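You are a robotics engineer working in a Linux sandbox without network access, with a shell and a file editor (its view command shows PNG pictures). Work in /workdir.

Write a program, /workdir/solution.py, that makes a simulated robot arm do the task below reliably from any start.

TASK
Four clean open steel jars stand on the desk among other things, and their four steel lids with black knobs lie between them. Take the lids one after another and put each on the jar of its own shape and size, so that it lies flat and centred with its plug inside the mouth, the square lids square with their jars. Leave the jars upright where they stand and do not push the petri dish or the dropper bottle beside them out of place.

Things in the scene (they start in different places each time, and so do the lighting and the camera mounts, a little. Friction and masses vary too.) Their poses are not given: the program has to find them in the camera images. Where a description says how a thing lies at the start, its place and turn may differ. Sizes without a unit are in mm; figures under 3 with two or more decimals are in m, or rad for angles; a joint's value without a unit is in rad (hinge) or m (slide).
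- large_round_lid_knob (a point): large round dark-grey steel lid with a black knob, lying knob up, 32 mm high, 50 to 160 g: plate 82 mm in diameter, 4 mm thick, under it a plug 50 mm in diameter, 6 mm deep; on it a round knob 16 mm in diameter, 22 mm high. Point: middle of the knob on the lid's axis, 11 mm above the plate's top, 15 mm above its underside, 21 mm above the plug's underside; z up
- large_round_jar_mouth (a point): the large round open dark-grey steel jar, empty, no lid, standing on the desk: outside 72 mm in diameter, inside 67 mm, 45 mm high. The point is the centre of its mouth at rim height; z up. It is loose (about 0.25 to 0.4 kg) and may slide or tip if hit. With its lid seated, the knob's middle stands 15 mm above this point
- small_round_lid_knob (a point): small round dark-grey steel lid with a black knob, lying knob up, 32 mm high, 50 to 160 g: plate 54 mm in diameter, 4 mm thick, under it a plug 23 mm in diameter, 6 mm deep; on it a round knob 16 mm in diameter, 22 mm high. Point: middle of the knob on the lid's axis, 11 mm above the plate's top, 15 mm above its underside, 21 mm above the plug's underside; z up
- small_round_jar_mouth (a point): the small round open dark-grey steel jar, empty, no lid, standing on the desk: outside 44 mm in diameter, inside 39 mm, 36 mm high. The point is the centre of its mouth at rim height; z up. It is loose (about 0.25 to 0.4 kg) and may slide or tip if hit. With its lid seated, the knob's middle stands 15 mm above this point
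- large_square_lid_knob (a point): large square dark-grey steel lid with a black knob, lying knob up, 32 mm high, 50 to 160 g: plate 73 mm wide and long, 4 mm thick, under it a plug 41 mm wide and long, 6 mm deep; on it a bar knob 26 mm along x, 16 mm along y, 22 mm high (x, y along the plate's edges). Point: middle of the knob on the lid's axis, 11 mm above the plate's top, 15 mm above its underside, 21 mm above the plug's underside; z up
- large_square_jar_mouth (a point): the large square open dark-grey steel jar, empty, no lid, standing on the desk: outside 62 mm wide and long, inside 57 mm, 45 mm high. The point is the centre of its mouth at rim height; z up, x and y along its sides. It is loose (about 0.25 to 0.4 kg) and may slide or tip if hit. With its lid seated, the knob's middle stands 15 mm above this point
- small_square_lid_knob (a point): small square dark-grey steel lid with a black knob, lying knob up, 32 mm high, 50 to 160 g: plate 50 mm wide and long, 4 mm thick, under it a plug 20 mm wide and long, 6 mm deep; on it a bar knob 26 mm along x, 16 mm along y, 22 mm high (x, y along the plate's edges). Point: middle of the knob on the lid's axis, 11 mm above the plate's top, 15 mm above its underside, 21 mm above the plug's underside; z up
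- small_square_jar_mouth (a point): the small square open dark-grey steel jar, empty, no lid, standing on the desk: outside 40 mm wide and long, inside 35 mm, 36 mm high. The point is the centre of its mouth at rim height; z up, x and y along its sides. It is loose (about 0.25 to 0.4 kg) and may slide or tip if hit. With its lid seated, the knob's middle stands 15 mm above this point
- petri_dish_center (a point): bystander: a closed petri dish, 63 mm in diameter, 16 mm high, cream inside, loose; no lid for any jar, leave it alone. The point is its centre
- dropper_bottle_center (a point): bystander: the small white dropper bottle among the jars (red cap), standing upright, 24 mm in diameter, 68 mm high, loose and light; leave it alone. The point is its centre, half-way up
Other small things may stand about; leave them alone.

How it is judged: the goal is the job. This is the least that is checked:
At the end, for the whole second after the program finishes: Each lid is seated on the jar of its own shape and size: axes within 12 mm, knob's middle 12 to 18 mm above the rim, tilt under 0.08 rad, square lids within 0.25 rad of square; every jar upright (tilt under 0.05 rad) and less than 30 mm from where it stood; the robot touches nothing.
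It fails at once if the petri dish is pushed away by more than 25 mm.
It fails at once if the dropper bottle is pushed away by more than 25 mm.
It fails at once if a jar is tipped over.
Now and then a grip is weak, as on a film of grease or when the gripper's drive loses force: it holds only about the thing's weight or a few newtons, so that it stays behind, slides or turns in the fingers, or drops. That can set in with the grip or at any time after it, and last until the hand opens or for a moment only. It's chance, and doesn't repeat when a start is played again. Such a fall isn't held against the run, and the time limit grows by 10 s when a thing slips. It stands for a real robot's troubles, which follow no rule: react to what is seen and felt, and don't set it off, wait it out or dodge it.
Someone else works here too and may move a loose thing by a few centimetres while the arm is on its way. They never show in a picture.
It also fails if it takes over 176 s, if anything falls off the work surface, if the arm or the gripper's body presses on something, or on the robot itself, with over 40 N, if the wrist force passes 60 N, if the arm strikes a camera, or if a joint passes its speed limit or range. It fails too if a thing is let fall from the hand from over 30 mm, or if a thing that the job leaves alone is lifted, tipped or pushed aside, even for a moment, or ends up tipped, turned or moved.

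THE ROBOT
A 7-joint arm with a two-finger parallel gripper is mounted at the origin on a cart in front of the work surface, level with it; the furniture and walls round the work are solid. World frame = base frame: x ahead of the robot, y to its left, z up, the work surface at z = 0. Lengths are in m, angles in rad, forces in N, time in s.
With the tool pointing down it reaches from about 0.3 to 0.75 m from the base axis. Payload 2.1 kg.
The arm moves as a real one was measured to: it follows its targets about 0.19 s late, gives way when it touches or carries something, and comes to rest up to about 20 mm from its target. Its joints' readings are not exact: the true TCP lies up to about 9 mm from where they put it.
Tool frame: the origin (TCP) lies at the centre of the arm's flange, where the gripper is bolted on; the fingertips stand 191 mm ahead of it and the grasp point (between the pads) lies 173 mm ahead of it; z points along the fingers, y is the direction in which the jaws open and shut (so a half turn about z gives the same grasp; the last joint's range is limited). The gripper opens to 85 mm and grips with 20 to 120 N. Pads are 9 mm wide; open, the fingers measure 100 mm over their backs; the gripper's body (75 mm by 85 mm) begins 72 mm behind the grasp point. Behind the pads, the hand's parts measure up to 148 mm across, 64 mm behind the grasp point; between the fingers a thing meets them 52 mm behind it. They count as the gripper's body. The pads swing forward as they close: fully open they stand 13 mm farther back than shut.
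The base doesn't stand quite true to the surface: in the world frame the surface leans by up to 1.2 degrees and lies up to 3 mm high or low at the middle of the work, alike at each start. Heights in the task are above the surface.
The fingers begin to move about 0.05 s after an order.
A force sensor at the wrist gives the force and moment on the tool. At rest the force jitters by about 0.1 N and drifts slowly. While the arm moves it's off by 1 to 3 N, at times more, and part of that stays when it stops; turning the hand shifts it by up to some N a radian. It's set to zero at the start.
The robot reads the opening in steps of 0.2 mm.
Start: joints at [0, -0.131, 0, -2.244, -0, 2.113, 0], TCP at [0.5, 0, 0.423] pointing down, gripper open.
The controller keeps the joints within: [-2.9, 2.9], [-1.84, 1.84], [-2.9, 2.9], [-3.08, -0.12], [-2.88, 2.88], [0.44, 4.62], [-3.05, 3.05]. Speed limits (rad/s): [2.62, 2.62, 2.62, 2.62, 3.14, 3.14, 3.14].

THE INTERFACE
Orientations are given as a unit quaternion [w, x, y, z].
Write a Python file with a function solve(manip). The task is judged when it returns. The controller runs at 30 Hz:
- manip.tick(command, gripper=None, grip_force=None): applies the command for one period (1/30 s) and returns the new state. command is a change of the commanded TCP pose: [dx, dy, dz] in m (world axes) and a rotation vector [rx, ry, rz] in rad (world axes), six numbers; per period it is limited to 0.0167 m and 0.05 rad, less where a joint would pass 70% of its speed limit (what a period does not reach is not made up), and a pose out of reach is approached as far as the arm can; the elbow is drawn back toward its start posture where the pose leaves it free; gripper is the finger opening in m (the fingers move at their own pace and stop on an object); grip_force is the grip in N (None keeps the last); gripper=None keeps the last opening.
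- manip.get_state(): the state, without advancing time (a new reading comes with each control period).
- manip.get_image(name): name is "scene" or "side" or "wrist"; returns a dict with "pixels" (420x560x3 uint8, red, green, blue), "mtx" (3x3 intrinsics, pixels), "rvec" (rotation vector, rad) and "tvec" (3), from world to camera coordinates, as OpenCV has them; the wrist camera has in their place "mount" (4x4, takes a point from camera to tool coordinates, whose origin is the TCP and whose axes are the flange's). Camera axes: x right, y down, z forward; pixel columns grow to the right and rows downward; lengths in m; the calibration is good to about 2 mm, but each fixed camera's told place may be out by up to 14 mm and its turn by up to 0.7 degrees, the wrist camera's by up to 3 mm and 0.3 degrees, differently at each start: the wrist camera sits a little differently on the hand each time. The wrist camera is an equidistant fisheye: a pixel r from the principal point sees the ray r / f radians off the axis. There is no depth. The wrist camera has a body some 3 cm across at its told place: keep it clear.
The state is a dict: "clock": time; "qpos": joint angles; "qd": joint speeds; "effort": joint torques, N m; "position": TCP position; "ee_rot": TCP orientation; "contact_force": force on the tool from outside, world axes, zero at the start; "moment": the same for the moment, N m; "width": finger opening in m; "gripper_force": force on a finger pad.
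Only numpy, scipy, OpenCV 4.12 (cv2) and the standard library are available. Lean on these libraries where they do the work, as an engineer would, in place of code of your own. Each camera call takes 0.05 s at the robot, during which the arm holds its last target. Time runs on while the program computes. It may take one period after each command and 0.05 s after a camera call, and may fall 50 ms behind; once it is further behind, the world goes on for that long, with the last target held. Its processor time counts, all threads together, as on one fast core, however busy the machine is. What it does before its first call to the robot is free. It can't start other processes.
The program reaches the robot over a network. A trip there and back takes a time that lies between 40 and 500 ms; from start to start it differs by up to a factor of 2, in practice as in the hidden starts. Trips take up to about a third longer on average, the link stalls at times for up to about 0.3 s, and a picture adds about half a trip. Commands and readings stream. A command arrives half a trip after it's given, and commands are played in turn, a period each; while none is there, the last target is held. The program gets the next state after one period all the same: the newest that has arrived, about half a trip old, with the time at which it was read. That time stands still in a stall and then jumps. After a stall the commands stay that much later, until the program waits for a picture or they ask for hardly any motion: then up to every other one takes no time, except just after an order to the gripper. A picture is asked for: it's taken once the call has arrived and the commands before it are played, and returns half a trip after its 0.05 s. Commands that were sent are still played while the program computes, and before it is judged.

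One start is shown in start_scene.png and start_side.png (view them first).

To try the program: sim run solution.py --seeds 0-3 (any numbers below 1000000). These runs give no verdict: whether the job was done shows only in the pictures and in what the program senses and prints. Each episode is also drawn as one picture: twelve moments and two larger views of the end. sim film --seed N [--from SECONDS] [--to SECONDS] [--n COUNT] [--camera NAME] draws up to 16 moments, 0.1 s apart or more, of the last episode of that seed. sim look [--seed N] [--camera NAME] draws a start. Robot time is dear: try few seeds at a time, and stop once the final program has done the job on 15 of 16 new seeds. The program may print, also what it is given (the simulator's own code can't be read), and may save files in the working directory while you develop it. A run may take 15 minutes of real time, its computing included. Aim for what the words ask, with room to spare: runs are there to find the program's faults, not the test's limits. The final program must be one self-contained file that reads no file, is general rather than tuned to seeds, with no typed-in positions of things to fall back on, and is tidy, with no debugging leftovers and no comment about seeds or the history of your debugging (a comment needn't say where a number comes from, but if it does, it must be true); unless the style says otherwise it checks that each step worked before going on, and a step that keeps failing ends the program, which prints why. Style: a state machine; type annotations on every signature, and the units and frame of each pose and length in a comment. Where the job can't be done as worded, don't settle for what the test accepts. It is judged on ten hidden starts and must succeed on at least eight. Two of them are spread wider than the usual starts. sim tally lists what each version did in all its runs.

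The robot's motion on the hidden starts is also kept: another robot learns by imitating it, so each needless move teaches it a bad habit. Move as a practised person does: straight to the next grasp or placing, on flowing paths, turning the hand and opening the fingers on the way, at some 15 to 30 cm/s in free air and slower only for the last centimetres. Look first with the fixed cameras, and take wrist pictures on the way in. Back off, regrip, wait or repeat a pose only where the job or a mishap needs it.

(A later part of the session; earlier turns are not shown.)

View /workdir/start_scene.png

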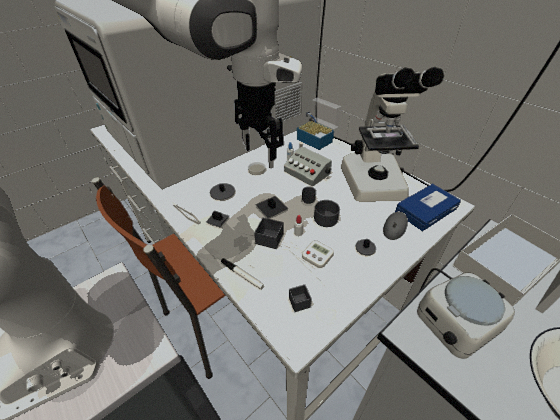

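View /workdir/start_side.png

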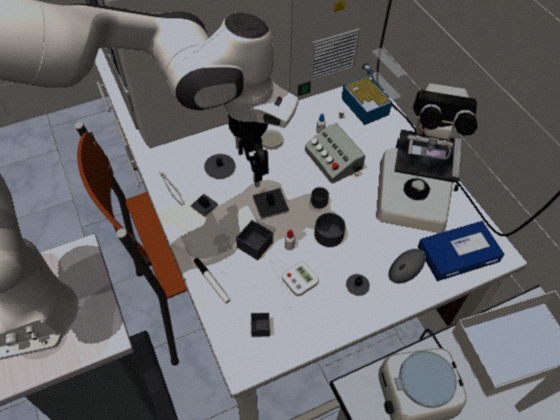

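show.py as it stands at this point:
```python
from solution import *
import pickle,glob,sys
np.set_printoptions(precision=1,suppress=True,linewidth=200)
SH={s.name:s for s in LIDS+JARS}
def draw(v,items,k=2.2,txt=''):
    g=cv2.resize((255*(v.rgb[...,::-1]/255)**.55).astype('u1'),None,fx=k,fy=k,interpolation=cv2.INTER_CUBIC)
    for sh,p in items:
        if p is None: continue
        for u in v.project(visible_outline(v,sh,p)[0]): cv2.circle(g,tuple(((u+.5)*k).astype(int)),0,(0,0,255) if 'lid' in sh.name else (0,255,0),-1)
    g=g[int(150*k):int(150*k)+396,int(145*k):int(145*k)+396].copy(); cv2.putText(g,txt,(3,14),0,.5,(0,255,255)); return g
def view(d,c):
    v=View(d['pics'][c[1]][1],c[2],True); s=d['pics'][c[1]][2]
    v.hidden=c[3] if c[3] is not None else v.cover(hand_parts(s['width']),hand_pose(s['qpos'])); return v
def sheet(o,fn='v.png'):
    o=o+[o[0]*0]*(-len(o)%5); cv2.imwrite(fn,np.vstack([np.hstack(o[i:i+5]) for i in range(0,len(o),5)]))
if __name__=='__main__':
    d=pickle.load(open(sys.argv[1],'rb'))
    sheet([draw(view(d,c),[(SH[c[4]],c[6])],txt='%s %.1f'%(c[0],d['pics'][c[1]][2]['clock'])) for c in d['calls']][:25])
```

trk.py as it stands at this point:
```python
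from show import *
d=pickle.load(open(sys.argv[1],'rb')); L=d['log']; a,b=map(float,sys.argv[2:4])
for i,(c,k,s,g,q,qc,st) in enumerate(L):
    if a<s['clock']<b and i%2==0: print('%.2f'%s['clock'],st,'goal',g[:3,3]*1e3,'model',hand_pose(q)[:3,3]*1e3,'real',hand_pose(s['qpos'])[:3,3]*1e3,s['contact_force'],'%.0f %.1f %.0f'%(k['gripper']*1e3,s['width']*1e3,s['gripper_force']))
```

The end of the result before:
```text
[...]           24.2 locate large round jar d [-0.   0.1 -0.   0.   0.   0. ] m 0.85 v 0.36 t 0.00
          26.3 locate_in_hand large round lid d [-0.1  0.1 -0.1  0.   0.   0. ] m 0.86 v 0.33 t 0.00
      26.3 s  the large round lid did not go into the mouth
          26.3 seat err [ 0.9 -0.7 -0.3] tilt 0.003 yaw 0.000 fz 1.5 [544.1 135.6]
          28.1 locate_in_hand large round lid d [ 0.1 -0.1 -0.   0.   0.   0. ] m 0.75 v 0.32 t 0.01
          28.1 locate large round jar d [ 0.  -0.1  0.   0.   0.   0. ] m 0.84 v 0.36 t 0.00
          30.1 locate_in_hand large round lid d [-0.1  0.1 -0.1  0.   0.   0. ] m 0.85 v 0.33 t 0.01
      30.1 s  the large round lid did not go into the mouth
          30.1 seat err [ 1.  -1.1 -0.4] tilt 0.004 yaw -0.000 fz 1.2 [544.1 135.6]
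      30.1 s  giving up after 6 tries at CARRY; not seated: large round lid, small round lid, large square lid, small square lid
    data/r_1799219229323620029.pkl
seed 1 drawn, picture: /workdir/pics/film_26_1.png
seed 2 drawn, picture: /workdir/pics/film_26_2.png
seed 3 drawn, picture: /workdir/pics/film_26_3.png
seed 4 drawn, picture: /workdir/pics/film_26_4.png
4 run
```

```bash
cd /workdir; f=data/r_1799219240422415842.pkl; python3 show.py $f; python3 trk.py $f 28.4 32;  python3 - <<E
from show import *
d=pickle.load(open('$f','rb'))
for n,im,s,st,i in d['pics'][3:]:
    L=d['log'][i-1]; print(st,'%.1f'%s['clock'],'real-model',(s['qpos']-L[4])*1e3,twist_between(hand_pose(L[4]),hand_pose(s['qpos']))*1e3,'q3 %.2f'%L[5][2])
E
```

View /workdir/v.png

```bash
cd /workdir; sim film --seed 1 --from 29 --to 31.5 --n 4 --camera side
```

```text
28.44 approach goal [547.9 248.4  86.7] model [554.1 237.7  86.8] real [606.4 160.3  86. ] [ 0.6  0.2 -0.9] 40 40.0 0
28.51 approach goal [541.1 258.4  86.7] model [546.1 249.7  86.8] real [596.1 175.6  86. ] [3.2 1.  2.1] 40 40.0 0
28.57 approach goal [536.1 265.8  86.7] model [539.7 259.2  86.8] real [586.3 190.5  86.1] [1.2 0.  1. ] 40 40.0 0
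28.64 approach goal [532.9 270.6  86.7] model [535.2 266.1  86.8] real [576.7 205.3  86.2] [ 1.2 -1.5  0.5] 40 40.0 0
28.71 approach goal [531.3 273.   86.7] model [532.5 270.3  86.7] real [567.1 220.   86.1] [0.5 0.6 0.6] 40 40.0 0
28.77 approach goal [530.8 273.8  86.7] model [531.3 272.5  86.7] real [558.9 232.4  86.2] [1.8 2.5 2.3] 40 40.0 0
28.84 approach goal [530.8 273.8  86.7] model [530.9 273.2  86.7] real [549.3 246.9  86.3] [1.5 2.4 1. ] 40 40.0 0
28.90 approach goal [530.8 273.8  86.7] model [530.9 273.2  86.7] real [543.1 256.3  86.5] [1.  2.2 0.7] 40 40.0 0
28.98 approach goal [530.8 273.8  86.7] model [531.1 272.8  86.7] real [536.9 265.5  86.6] [1.1 3.6 0.4] 40 40.0 0
29.04 approach goal [530.8 273.8  86.7] model [531.4 272.4  86.6] real [534.5 268.2  86.8] [1.7 2.3 0. ] 40 40.0 0
29.54 grasp goal [534.2 267.6  87. ] model [533.9 268.2  87.3] real [534.3 267.3  87.2] [1.7 2.4 0.1] 40 40.0 0
29.61 grasp goal [534.1 268.2  85.4] model [533.6 268.3  87.1] real [534.4 267.3  87.3] [1.8 2.4 0.3] 40 40.0 0
29.68 grasp goal [533.7 269.4  81.6] model [533.1 268.3  86.1] real [534.4 267.3  87.3] [1.7 2.3 0.1] 40 40.0 0
29.74 grasp goal [533.3 271.   75.3] model [532.5 268.9  82.8] real [534.4 267.3  87.3] [1.6 2.5 0.1] 40 40.0 0
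29.81 grasp goal [532.8 272.5  66.8] model [531.8 270.6  76.1] real [534.4 267.2  87.3] [1.6 2.4 0.2] 40 40.0 0
29.88 grasp goal [532.6 273.4  57. ] model [531.3 272.4  66.5] real [534.5 267.1  87.3] [1.6 2.5 0.2] 40 40.0 0
29.94 grasp goal [532.5 273.8  47. ] model [531.  273.5  55.4] real [534.6 266.8  87.2] [1.8 2.4 0.4] 40 40.0 0
30.01 grasp goal [532.5 273.8  38.1] model [531.  273.7  44.6] real [534.6 266.8  86.5] [2.1 2.5 0.9] 40 40.0 0
30.07 grasp goal [532.5 273.8  30.7] model [531.1 273.5  35.5] real [534.3 267.   84.4] [1.9 2.3 1.6] 40 40.0 0
30.14 grasp goal [532.5 273.7  25.1] model [531.4 273.4  28.6] real [534.4 267.1  79.6] [1.5 2.5 1.4] 40 40.0 0
30.21 grasp goal [532.5 273.7  21.1] model [531.9 273.5  23.7] real [535.  266.9  71.9] [1.2 2.8 0.6] 40 40.0 0
30.27 grasp goal [532.5 273.7  18.2] model [532.3 273.6  20.4] real [535.5 266.6  61.9] [1.8 2.3 0.7] 40 40.0 0
30.34 grasp goal [532.5 273.6  15.7] model [532.6 273.6  18. ] real [535.9 266.3  51.2] [ 2.6  1.9 -0.3] 40 40.0 0
30.38 grasp goal [532.5 273.6  13.7] model [532.7 273.5  15.9] real [535.9 266.1  44.8] [1.8 3.  0.1] 40 40.0 0
30.48 grasp goal [532.5 273.6  12.4] model [532.7 273.4  14.1] real [535.8 265.9  33.2] [2.4 2.2 0.1] 40 40.0 0
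30.52 grasp goal [532.5 273.6  11.8] model [532.7 273.4  12.7] real [535.7 265.7  28.4] [ 1.5  1.8 -0.7] 40 40.0 0
30.61 grasp goal [532.5 273.6  11.7] model [532.7 273.4  11.9] real [535.7 265.5  23. ] [1.7 2.5 0.5] 40 40.0 0
30.67 grasp goal [532.5 273.6  11.7] model [532.8 273.3  11.8] real [535.8 265.3  20.4] [1.3 2.8 0.2] 0 40.0 0
30.74 grasp goal [532.5 273.6  11.7] model [532.9 273.3  11.8] real [536.  265.2  18.1] [1.1 2.4 0.1] 0 40.0 0
30.81 grasp goal [532.5 273.6  11.7] model [533.1 273.3  11.9] real [536.1 265.   16.5] [1.3 1.8 0.7] 0 40.0 0
30.88 grasp goal [532.5 273.6  11.7] model [533.3 273.3  12. ] real [536.1 265.   15.2] [1.3 2.3 0.2] 0 40.0 0
30.94 grasp goal [532.5 273.6  11.7] model [533.4 273.2  12. ] real [536.1 264.9  14.4] [ 1.7  2.2 -0.3] 0 40.0 0
31.01 grasp goal [532.5 273.6  11.7] model [533.5 273.   12. ] real [536.2 264.8  14.2] [1.7 2.4 0.2] 0 31.6 0
31.07 grasp goal [532.5 273.6  11.7] model [533.6 272.9  12. ] real [536.4 264.7  14.2] [1.4 2.7 0.6] 0 22.8 0
31.14 grasp goal [532.5 273.6  11.7] model [533.7 272.8  11.9] real [536.8 264.6  14.4] [1.5 2.4 0.3] 0 13.1 41
31.20 carry goal [536.8 264.6  14.8] model [536.2 265.6  13.8] real [537.2 264.4  14.5] [1.3 3.  1. ] 0 13.1 40
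31.27 carry goal [536.8 264.6  17.7] model [536.4 266.3  14. ] real [537.2 264.3  14.5] [1.2 2.5 1.5] 0 13.1 40
31.34 carry goal [536.8 264.6  24.3] model [537.9 267.   15.6] real [537.4 264.2  14.5] [0.8 2.7 1.7] 0 13.1 40
31.41 carry goal [536.8 264.6  35. ] model [539.2 267.   21.7] real [537.5 264.   14.4] [1.1 2.6 2. ] 0 13.1 40
31.46 carry goal [536.8 264.6  49. ] model [539.6 266.7  33.5] real [537.7 263.9  14.5] [0.9 2.9 2.2] 0 13.1 40
31.54 carry goal [536.8 264.5  64.7] model [539.3 266.3  49.8] real [537.9 263.7  14.5] [1.  2.8 2. ] 0 13.1 40
31.60 carry goal [537.1 263.5  79.3] model [538.5 265.7  67.5] real [538.4 263.3  14.6] [ 0.9  2.5 -0.2] 0 13.1 40
31.67 carry goal [538.1 260.7  91. ] model [537.9 264.1  83.2] real [539.1 263.2  15.1] [ 1.4  2.2 -2.5] 0 13.1 40
31.73 carry goal [539.9 255.4  98.6] model [538.1 260.8  94.7] real [539.8 263.1  17.1] [ 1.   2.2 -2.3] 0 13.1 40
31.81 carry goal [542.7 247.4 102.3] model [539.9 254.7 101.3] real [539.3 262.3  25.6] [ 0.8  1.9 -3.7] 0 13.1 40
31.88 carry goal [546.3 236.9 103.2] model [543.3 245.9 103.5] real [539.  261.8  38.5] [ 1.7  2.6 -2.3] 0 13.1 40
31.93 carry goal [550.6 224.3 103.2] model [547.4 234.7 103.1] real [538.8 261.6  52.9] [ 1.2  2.5 -2.3] 0 13.1 40
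approach 4.1 real-model [-1.5 -1.2  2.4  0.1 -0.4 -1.1  1.7] [ 0.3  0.3  0.5 -0.2 -0.2 -0.4] q3 -0.25
carry 8.0 real-model [ 4.  -0.  -2.9  2.  -1.3 -0.1  0.9] [ 1.1  0.   0.8 -1.2 -1.6  1.2] q3 0.08
seat 9.8 real-model [ 3.2 -9.1 -3.  -0.3 -0.5 -3.3  0.6] [ 1.3 -0.6  3.8 -2.8 -4.8  0. ] q3 0.04
approach 12.9 real-model [ 0.   0.  -0.3  0.7 -2.1 -0.1  0. ] [ 0.3 -0.4  0.3 -1.4 -0.5  1.4] q3 0.07
carry 17.0 real-model [ 4.  -3.  -6.1 -2.3  3.   1.7 -2.8] [-0.1 -0.9  1.1 -1.2 -2.1 -0.1] q3 0.03
seat 18.8 real-model [ 10.6  -8.4 -11.9  -1.7   2.8  -2.2  -2.1] [ 0.7 -1.1  4.9 -5.8 -3.4  1.1] q3 -0.01
approach 21.2 real-model [ 20.6  -2.8 -23.2  -2.2  10.8   2.7  -6.4] [ 0.2 -0.1  0.7 -4.6 -2.   1.7] q3 0.08
carry 24.9 real-model [ 34.1   2.2 -37.9   2.8  16.8   3.3 -10.7] [ 1.3 -0.4 -1.  -4.1 -2.1  1.1] q3 0.11
seat 26.7 real-model [ 32.3  -7.  -35.2  -2.    7.6   1.1  -9.6] [  1.3  -2.3   3.4 -13.2  -6.5   7.1] q3 0.06
approach 29.5 real-model [ 34.8  -4.6 -44.4  -2.1  15.    3.7 -15.2] [ 2.9 -4.9  0.6 -3.1 -4.6 -2.3] q3 0.18
carry 33.2 real-model [ 32.7  -0.9 -36.7  -2.8  13.7   3.4 -10.1] [ 0.5 -1.8  0.1 -0.5 -2.5 -1.7] q3 -0.03
carry 36.1 real-model [ 16.3   5.1 -17.1   5.3   6.7   0.1  -4.9] [ 1.6  0.2 -0.6 -0.5 -0.7  0.2] q3 -0.01
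seat 38.0 real-model [ 16.4  -5.4 -15.4  -0.3   8.3  -1.   -6. ] [ 0.8  0.9  3.1  0.9 -4.   1.3] q3 -0.02
end 39.7 real-model [ 15.5   0.8 -17.7   3.9   5.2  -1.   -2.7] [ 1.7 -0.7  1.2  0.1 -2.2 -2.7] q3 -0.01
end 40.1 real-model [ 15.5   0.7 -17.7   3.9   5.1  -1.   -2.7] [ 1.8 -0.7  1.3  0.1 -2.4 -2.6] q3 -0.01
end 40.5 real-model [ 15.5   0.7 -17.7   3.9   5.2  -1.   -2.7] [ 1.7 -0.7  1.3  0.2 -2.3 -2.7] q3 -0.01
```

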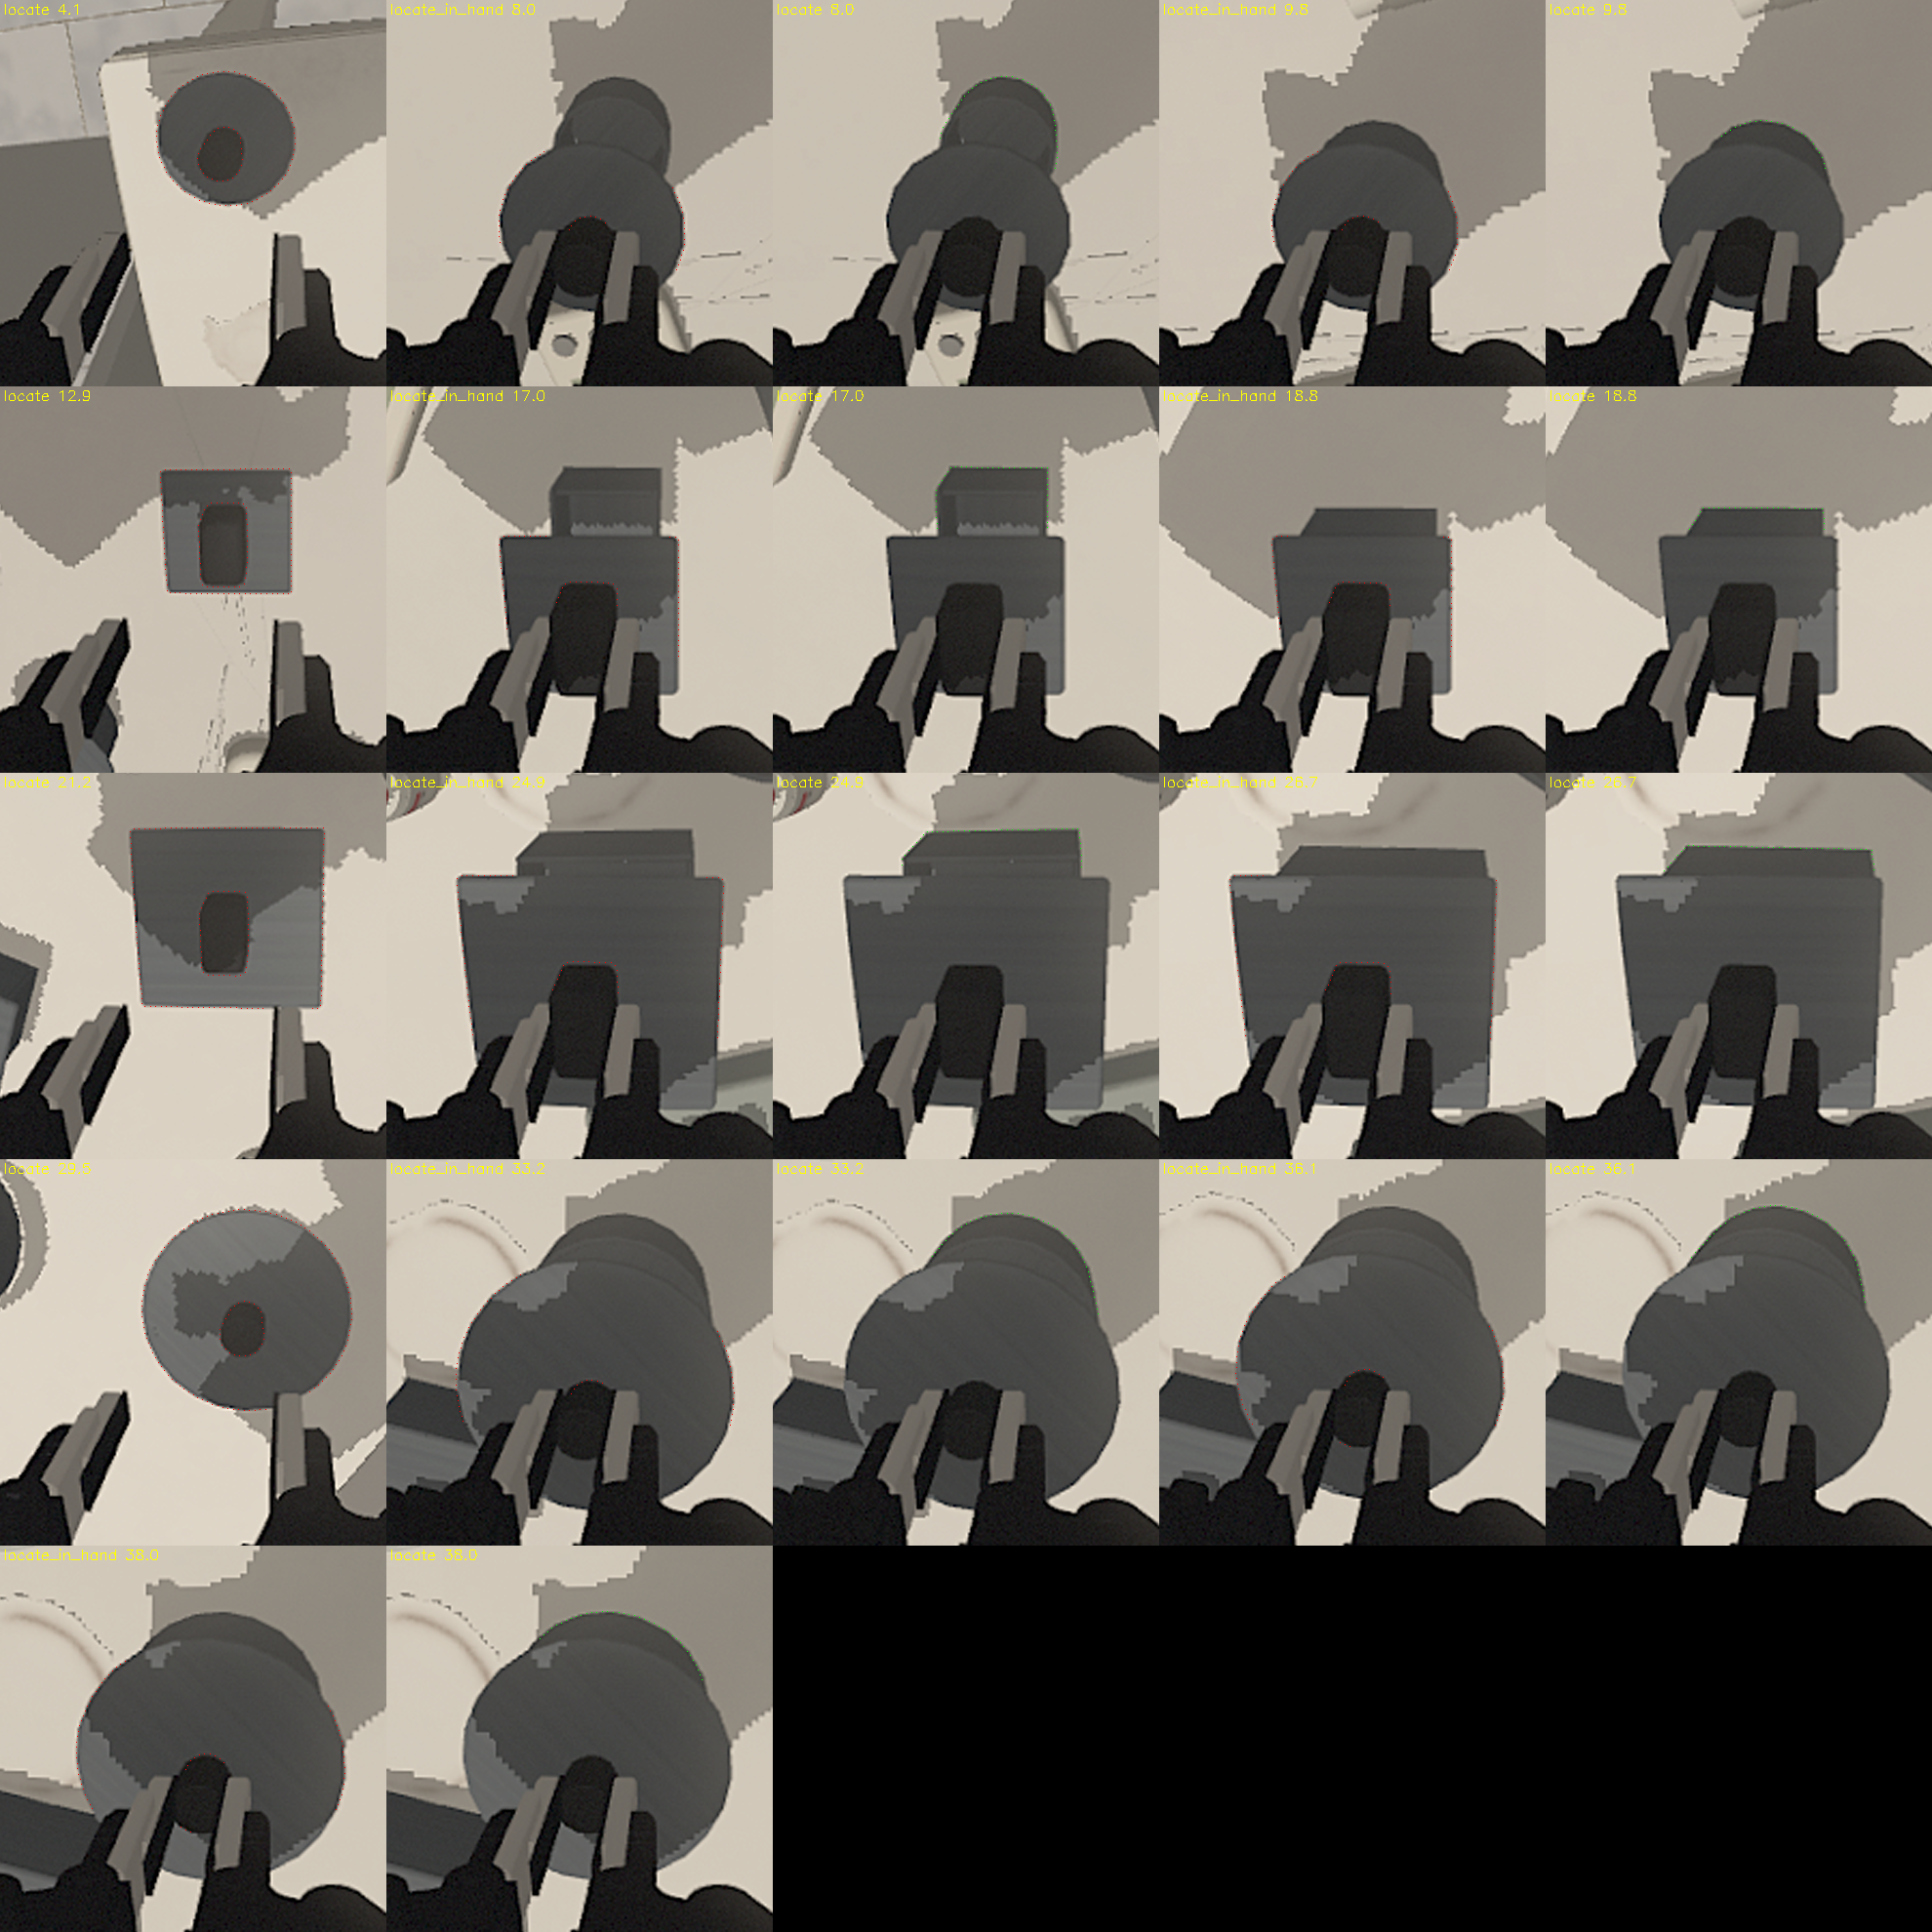

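```text
picture: /workdir/pics/part_0_1.png
```

```bash
cd /workdir; f=data/r_1799219240422415842.pkl; python3 trk.py $f 33.2 36.2;  python3 - <<E
from show import *
d=pickle.load(open('$f','rb'))
for x in d['log'][::8]:
    s=x[2]
    if 19<s['clock']<33: print('%.1f'%s['clock'],x[6],s['effort'],s['qpos']*100,(s['qpos']-x[5])*1e3)
E
sim tally
```

View /workdir/pics/part_0_1.png

```text
33.30 seat goal [574.1 151.  103. ] model [573.9 151.6 103.1] real [574.2 151.  103.2] [ 0.6  0.6 -1. ] 0 12.2 43
33.37 seat goal [574.  151.1 102.1] model [573.8 152.1 103.1] real [574.2 151.  103.2] [ 0.2  0.4 -1.2] 0 12.2 43
33.42 seat goal [574.  151.3  99.7] model [573.7 152.3 102.9] real [574.2 151.1 103.3] [ 0.2  0.5 -1.1] 0 12.2 43
33.50 seat goal [573.9 151.6  95.9] model [573.3 152.2 101.4] real [574.1 151.  103.2] [ 0.4  0.5 -1.1] 0 12.2 43
33.57 seat goal [573.8 151.9  90.7] model [573.4 152.1  97.3] real [574.2 151.  103.3] [ 0.1  0.6 -1.1] 0 12.2 43
33.62 seat goal [573.7 152.   84.7] model [573.5 152.1  91.1] real [574.2 151.  103.3] [ 0.2  0.5 -1.2] 0 12.2 43
33.70 seat goal [573.7 152.1  78.6] model [573.6 152.1  84.1] real [574.2 151.1 103.3] [ 0.1  0.6 -1.2] 0 12.2 43
33.75 seat goal [573.7 152.1  72.9] model [573.6 152.   77.4] real [574.2 151.  103.3] [ 0.1  0.5 -1.3] 0 12.2 43
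33.83 seat goal [573.7 152.   68. ] model [573.7 152.   71.6] real [573.9 150.9 102.4] [ 0.5  0.6 -0.4] 0 12.2 43
33.88 seat goal [573.7 152.   63.8] model [573.8 151.9  66.8] real [574.3 150.9 100.1] [0.2 0.1 0.1] 0 12.2 43
33.96 seat goal [573.7 152.   60.5] model [573.9 151.9  63. ] real [574.7 150.8  94.3] [ 0.6 -0.2 -0.7] 0 12.2 43
34.03 seat goal [573.7 152.   57.7] model [573.8 151.9  60. ] real [574.5 150.5  86.6] [ 0.  -0.3 -1.4] 0 12.2 43
34.09 seat goal [573.7 151.9  55.2] model [573.8 151.9  57.5] real [574.3 150.2  80.3] [-0.3  0.2 -1.5] 0 12.2 43
34.17 seat goal [573.7 151.9  53.2] model [573.8 151.9  55.2] real [573.9 150.2  72.9] [ 0.3 -0.  -2.1] 0 12.2 43
34.23 seat goal [573.7 151.9  51.9] model [573.8 151.9  53.3] real [573.8 150.2  67.5] [-0.1 -0.2 -1.2] 0 12.2 43
34.30 seat goal [573.7 151.9  51.3] model [573.8 151.9  51.9] real [573.8 150.3  63.3] [-0.1  0.1 -1.4] 0 12.2 43
34.37 seat goal [573.7 151.9  51.2] model [573.8 151.9  51.3] real [574.4 150.7  61.5] [ 0.5 -0.1  0.9] 0 12.2 43
34.41 seat goal [573.7 151.9  51.2] model [573.8 151.9  51.2] real [574.9 151.   61.5] [-0.4  0.5  1.6] 0 12.2 43
34.50 seat goal [573.7 151.9  51.2] model [573.8 152.   51.2] real [575.4 151.2  61.4] [-0.2  0.2  4. ] 0 12.2 44
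34.57 seat goal [573.7 151.9  51.2] model [573.8 152.   51.2] real [575.7 151.4  61.5] [-0.7  0.2  4.6] 0 12.2 44
34.62 seat goal [573.7 151.9  51.2] model [573.8 151.9  51.2] real [575.9 151.4  61.4] [-0.6  0.1  4.9] 0 12.2 44
34.69 carry goal [573.7 151.9  51.2] model [573.8 151.9  51.2] real [576.1 151.5  61.5] [-0.7  0.1  4.6] 0 12.2 44
34.76 carry goal [573.7 151.9  52.1] model [573.8 151.9  51.2] real [576.  151.5  61.4] [-0.7 -0.1  4.5] 0 12.2 44
34.83 carry goal [573.7 151.9  54.8] model [573.8 151.9  51.3] real [576.1 151.5  61.4] [-0.6  0.   4.5] 0 12.2 44
34.90 carry goal [573.7 151.9  59.8] model [574.6 152.2  53. ] real [576.1 151.5  61.5] [-0.5  0.   4.6] 0 12.2 44
34.97 carry goal [573.7 151.9  67.2] model [575.2 152.5  58.1] real [576.1 151.5  61.4] [-0.6 -0.1  4.8] 0 12.2 44
35.03 carry goal [573.7 151.9  76. ] model [575.  152.6  66.4] real [576.2 151.5  61.4] [-0.7 -0.   4.7] 0 12.2 44
35.09 carry goal [574.  152.   85.1] model [574.6 152.5  76.7] real [576.2 151.6  61.4] [-0.7  0.   4.8] 0 12.2 44
35.17 carry goal [574.7 152.4  92.9] model [574.1 152.4  86.9] real [576.2 151.5  61.4] [-0.6  0.2  5. ] 0 12.2 44
35.23 carry goal [575.3 152.8  98.6] model [574.1 152.5  95.1] real [576.2 151.6  61.6] [ 0.2  0.3 -0.5] 0 12.2 43
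35.30 carry goal [575.6 153.  101.9] model [574.6 152.8 100.4] real [576.1 151.7  62.4] [ 0.8  0.5 -2.2] 0 12.2 43
35.36 carry goal [575.6 153.  103.1] model [575.1 153.  102.8] real [575.  151.7  65. ] [ 0.2  0.9 -3.2] 0 12.2 43
35.42 carry goal [575.6 153.  103.2] model [575.3 153.  103.3] real [574.  151.6  70.8] [ 1.3  1.5 -1.6] 0 12.2 43
35.50 carry goal [575.6 153.  103.2] model [575.3 152.9 103.3] real [573.9 151.8  80. ] [ 1.1 -1.  -1. ] 0 12.2 43
35.54 carry goal [575.6 153.  103.2] model [575.2 152.9 103.3] real [574.2 152.1  85.5] [ 1.3  0.2 -1.2] 0 12.2 43
35.62 carry goal [575.6 153.  103.2] model [575.2 152.8 103.3] real [575.6 152.9  95.1] [ 0.5  0.  -0.2] 0 12.2 43
35.70 carry goal [575.6 153.  103.2] model [575.2 152.8 103.3] real [577.  153.5 100.5] [0.8 0.1 0.6] 0 12.2 43
19.2 release [  1.  -48.4   0.5  21.7  -0.1   3.    0.5] [ -19.4   62.1   -1.2 -167.6   -3.4  231.5   74.4] [  4.4   9.7  -8.3   6.7  28.  -11.5 -35.4]
19.4 approach [  1.1 -49.8   0.5  22.5  -0.    3.    0.5] [ -19.4   62.2   -1.3 -167.6   -3.4  231.6   74.4] [  5.9  44.1 -10.7   0.2  25.5  45.9 -30.5]
19.7 approach [  1.1 -53.    0.5  24.3   0.    2.7   0.4] [ -19.3   62.1   -1.3 -167.6   -3.4  231.7   74.4] [  3.4  70.2 -21.8 -22.1  26.3 106.3  -3.9]
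20.0 approach [  1.6 -50.6   1.2  23.8   0.1   1.5   0.1] [ -19.2   58.9   -1.3 -167.1   -3.4  228.2   74.4] [-25.6   8.  -67.7 -65.8  49.   95.2 108.6]
20.2 approach [  1.8 -48.3   2.6  23.4  -0.3   1.5  -0.3] [ -17.4   56.1   -0.3 -165.6   -3.8  223.7   70.7] [ -48.   -60.6  -91.2 -115.7   68.8   80.1  161.7]
20.5 approach [ -2.  -48.    0.3  24.4  -0.2   1.5  -0.3] [ -12.7   57.8    4.  -162.5   -6.4  221.6   61.4] [-16.7 -36.2 -45.1 -74.3  40.3  57.7  68.7]
20.8 approach [ -1.3 -49.5   1.3  24.6  -0.2   1.6  -0.5] [  -8.5   60.3    5.5 -158.6   -7.5  219.9   56.2] [ 18.3 -10.5 -22.3 -35.1  23.3  40.3  19.7]
21.4 grasp [  0.5 -49.4   1.8  24.6   0.1   1.6  -0.5] [  -8.3   60.3    5.2 -158.5   -7.5  219.7   55.3] [ 20.1 -38.9 -18.4 -26.   13.6 -19.3  13.1]
21.7 grasp [  0.5 -47.2   1.5  23.4   0.5   2.4  -0.5] [  -8.3   60.5    5.2 -158.5   -7.5  219.8   55.3] [  14.5  -76.2   -9.8   10.7   11.9 -100.7    7.2]
22.0 grasp [  1.  -49.1   1.8  22.    0.9   3.   -0.5] [  -8.3   64.4    4.7 -158.5   -7.5  223.9   55.3] [  1.1 -57.8  -2.1  18.3  19.5 -88.8  -4.5]
22.2 grasp [  1.4 -52.8   1.9  23.1   0.7   3.2  -0.3] [  -7.9   69.8    3.9 -159.4   -7.5  230.1   55.3] [ -4.4 -17.2  -1.3   5.7  21.8 -37.  -15.3]
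22.5 grasp [  0.9 -50.8   1.2  21.9   0.7   3.    0. ] [  -6.4   71.5    2.6 -159.6   -7.5  232.1   55.3] [  7.6  -0.8 -11.1   2.3  17.5 -16.3 -16.4]
22.8 grasp [  1.1 -50.9   1.2  22.1   0.9   3.    0.1] [  -5.6   71.9    1.9 -159.6   -7.5  232.6   55.3] [ 12.8   3.4 -15.8   2.5  15.  -11.9 -15. ]
23.1 carry [  1.  -50.7   1.   22.    1.1   2.9   0.1] [  -5.4   71.9    1.6 -159.6   -7.5  232.7   55.3] [ 14.1  41.9 -18.    3.7  10.   28.2 -10.6]
23.3 carry [  0.9 -52.8   0.8  23.    1.2   3.    0.1] [  -5.1   71.9    1.3 -159.6   -7.5  232.7   55.3] [ 22.9 137.2 -31.9  -4.  -10.2 152.1  17.2]
23.6 carry [  1.3 -56.1   1.5  25.    1.4   1.5  -0.3] [  -5.    67.9    1.1 -159.2   -7.2  228.5   55.3] [ -2.6 163.  -64.1  80.   16.7 103.6 102.6]
23.9 carry [  2.5 -47.5   3.3  20.2   1.    1.4  -0.4] [  -4.1   58.7    1.4 -158.8   -6.2  219.3   51.6] [ -33.8  129.5 -104.4  177.1   58.8  -49.4  185.1]
24.1 carry [ -0.6 -51.1   1.4  23.4  -0.3   3.1  -0.3] [   0.2   53.7    4.4 -165.9   -6.9  220.2   41.6] [-16.4  72.7 -80.3 100.3  52.4 -41.7 118.8]
24.4 carry [ -2.3 -49.1   0.7  23.4  -0.3   3.1  -0.4] [   5.1   50.     7.8 -172.4   -8.5  222.8   33.2] [ 21.2  34.8 -34.6  32.   27.6 -15.1  31. ]
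25.1 seat [  0.7 -49.3   2.   23.2   0.2   3.1  -0.5] [   6.3   49.6    7.7 -173.    -8.6  223.2   30.6] [ 28.   27.1 -27.7  32.9  19.8 -26.   20.9]
25.3 seat [  0.8 -48.9   1.8  22.9   0.3   3.2  -0.6] [   6.3   49.6    7.7 -173.    -8.6  223.2   30.6] [ 23.2 -28.1 -17.6  26.8  21.6 -81.1  44.3]
25.6 seat [  0.9 -44.8   1.8  22.4   0.5   3.2  -0.5] [   6.3   49.8    7.3 -174.7   -8.6  226.1   28.3] [ 11.6 -48.3  -8.4  14.6  24.2 -80.9  13.5]
25.9 seat [  1.4 -48.4   2.   23.    0.4   3.2  -0.5] [   6.7   53.5    6.3 -175.7   -8.6  231.1   27.2] [  1.6 -26.5  -6.5   7.5  26.7 -49.3 -11.2]
26.1 seat [  1.1 -48.1   1.7  22.4   0.4   3.2  -0.2] [   8.    56.1    5.  -175.8   -8.6  233.9   27.2] [  6.5  -0.1 -11.8   7.1  23.  -22.8 -17.9]
26.8 release [  1.  -47.    1.1  21.7   0.8   3.1   0. ] [  10.    56.5    3.2 -175.9   -8.6  234.7   27.2] [ 22.1   8.9 -25.    6.2  18.6  -9.7 -15.1]
27.1 approach [  1.1 -47.3   1.3  21.8   0.9   3.1   0. ] [  10.    56.5    3.2 -175.9   -8.6  234.7   27.1] [ 18.7  12.4 -21.4   5.8  14.8  -6.4 -12.7]
27.4 approach [  1.1 -48.2   1.2  22.3   1.    3.1   0. ] [  10.3   56.5    2.7 -175.9   -8.6  234.7   27.1] [ 20.   49.2 -25.4  -4.8   4.1  63.7  -3.4]
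27.6 approach [  1.1 -51.3   1.2  24.    1.3   2.   -0.1] [  10.7   56.2    2.4 -175.9   -8.6  234.7   27.1] [ 17.1  86.6 -43.6  26.    0.2  78.3  41.6]
27.9 approach [  2.  -48.2   2.5  23.    1.3   1.5  -0.6] [  11.    53.     2.3 -175.6   -7.9  231.2   27.1] [-21.4 146.4 -83.9 182.6  43.1 -36.5 130.8]
28.2 approach [  2.  -48.2   3.4  21.4  -0.2   3.2  -0.4] [  14.    48.4    3.  -179.6   -7.9  229.7   20.8] [ -43.9  143.1 -127.   213.6   61.7  -74.9  171.3]
28.4 approach [ -0.3 -45.1   1.9  21.9  -0.3   3.1  -0.4] [  19.6   41.5    7.7 -191.2   -9.3  233.8   11.2] [ -48.4   95.5 -124.9  133.8   57.   -40.6  162.1]
28.7 approach [ -0.  -43.3   2.6  21.4  -0.3   3.   -0.4] [  25.6   37.    12.7 -198.4  -10.9  235.8    1.8] [-25.1  50.9 -75.9  62.1  35.7 -18.9  93.7]
29.0 approach [ -1.6 -42.2   1.6  21.4  -0.3   3.1  -0.5] [  31.4   34.9   15.8 -201.6  -11.5  236.3   -4.8] [ 13.7  31.2 -26.6  29.8  16.5 -13.8  27.7]
29.7 grasp [  2.3 -41.9   3.3  21.2   0.4   3.   -0.5] [  32.8   34.3   14.9 -202.2  -11.6  236.5   -7. ] [  9.7  -1.9 -15.4  15.4  10.9 -30.9   0.4]
29.9 grasp [  1.7 -40.8   2.7  20.8   0.6   3.1  -0.4] [  33.2   34.3   14.5 -202.3  -11.6  236.6   -7. ] [-22.7 -97.1  14.6 -10.8  33.3 -95.7 -49.6]
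30.2 grasp [  2.8 -37.4   3.4  20.1   0.6   3.    0.5] [  35.2   36.8   12.4 -203.1  -11.6  240.3   -7. ] [ -18.8 -112.    10.5  -29.6   38.5  -92.   -55.5]
30.5 grasp [  3.  -43.1   3.7  22.6   0.1   3.2   0.5] [  37.7   44.2    9.3 -203.1  -11.6  247.5   -6.9] [ -0.6 -56.6 -12.  -29.5  31.5 -38.8 -50.2]
30.7 grasp [  3.  -41.7   3.6  21.4   0.5   3.1   0.5] [  39.1   47.1    7.7 -203.1  -11.6  250.5   -6.9] [  9.  -26.  -23.4 -27.8  19.5  -9.5 -41.8]
31.0 grasp [  3.1 -41.8   3.5  21.3   1.1   3.    0.5] [  39.7   47.9    7.  -203.1  -11.6  251.4   -6.9] [  8.1 -17.9 -22.9 -27.7  13.7  -1.4 -37.9]
31.3 carry [  3.3 -41.7   3.5  21.2   1.2   3.    0.4] [  40.3   47.9    6.4 -203.   -11.5  251.5   -6.9] [ 12.9   1.8 -20.5 -21.5   9.9  11.2 -28.6]
31.5 carry [  2.8 -42.5   2.9  21.4   1.3   3.    0.3] [  41.    47.9    5.6 -203.   -11.2  251.6   -6.9] [ 35.4 156.5 -42.3   9.6 -31.  153.2  30.1]
31.8 carry [  2.2 -51.6   3.   24.7   1.3   2.   -0.4] [  41.5   45.8    4.9 -202.7  -10.2  249.2   -6.9] [ 52.4 163.9 -15.5   0.7 -42.3 174.7 -18.5]
32.1 carry [ -1.7 -38.8  -0.9  21.    1.2   1.6  -0.2] [  41.5   33.8    4.6 -202.7   -7.1  237.5   -8.8] [  82.4   71.    46.9   24.6  -45.2   49.3 -198.2]
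32.3 carry [ -1.7 -42.   -0.2  21.9   1.2   2.    0.4] [  41.1   30.3   -1.  -202.9   -4.2  234.2   -1.4] [ 105.6   25.3   23.1    8.8  -38.8   17.  -200.7]
32.6 carry [  1.4 -42.2   1.9  22.3   1.2   2.2   0.4] [  37.    30.3   -7.  -203.3   -1.   234.2   10.3] [ 72.9  12.  -37.3 -14.9  -5.3  22.2 -76.5]
version 1, probe.py: 2 runs, on seeds 0-1; peak wrist force 0 N, highest fall 0 mm, largest shift of a thing to be left alone 0 mm
version 2, probe.py: 4 runs, on seeds 2-5; peak wrist force 1 N, highest fall 0 mm, largest shift of a thing to be left alone 0 mm
version 3, probe2.py: 2 runs, on seeds 6-7; peak wrist force 2 N, highest fall 0 mm, largest shift of a thing to be left alone 0 mm
version 4, probe3.py: 12 runs, on seeds 8-19; peak wrist force 0 N, highest fall 0 mm, largest shift of a thing to be left alone 0 mm
version 5, dev.py: 2 runs, on seeds 0-1; peak wrist force 8 N, highest fall 0 mm, largest shift of a thing to be left alone 0 mm
version 6, dev.py: 4 runs, on seeds 1-4; peak wrist force 9 N, highest fall 0 mm, largest shift of a thing to be left alone 0 mm
The program as it stands hasn't run.
```

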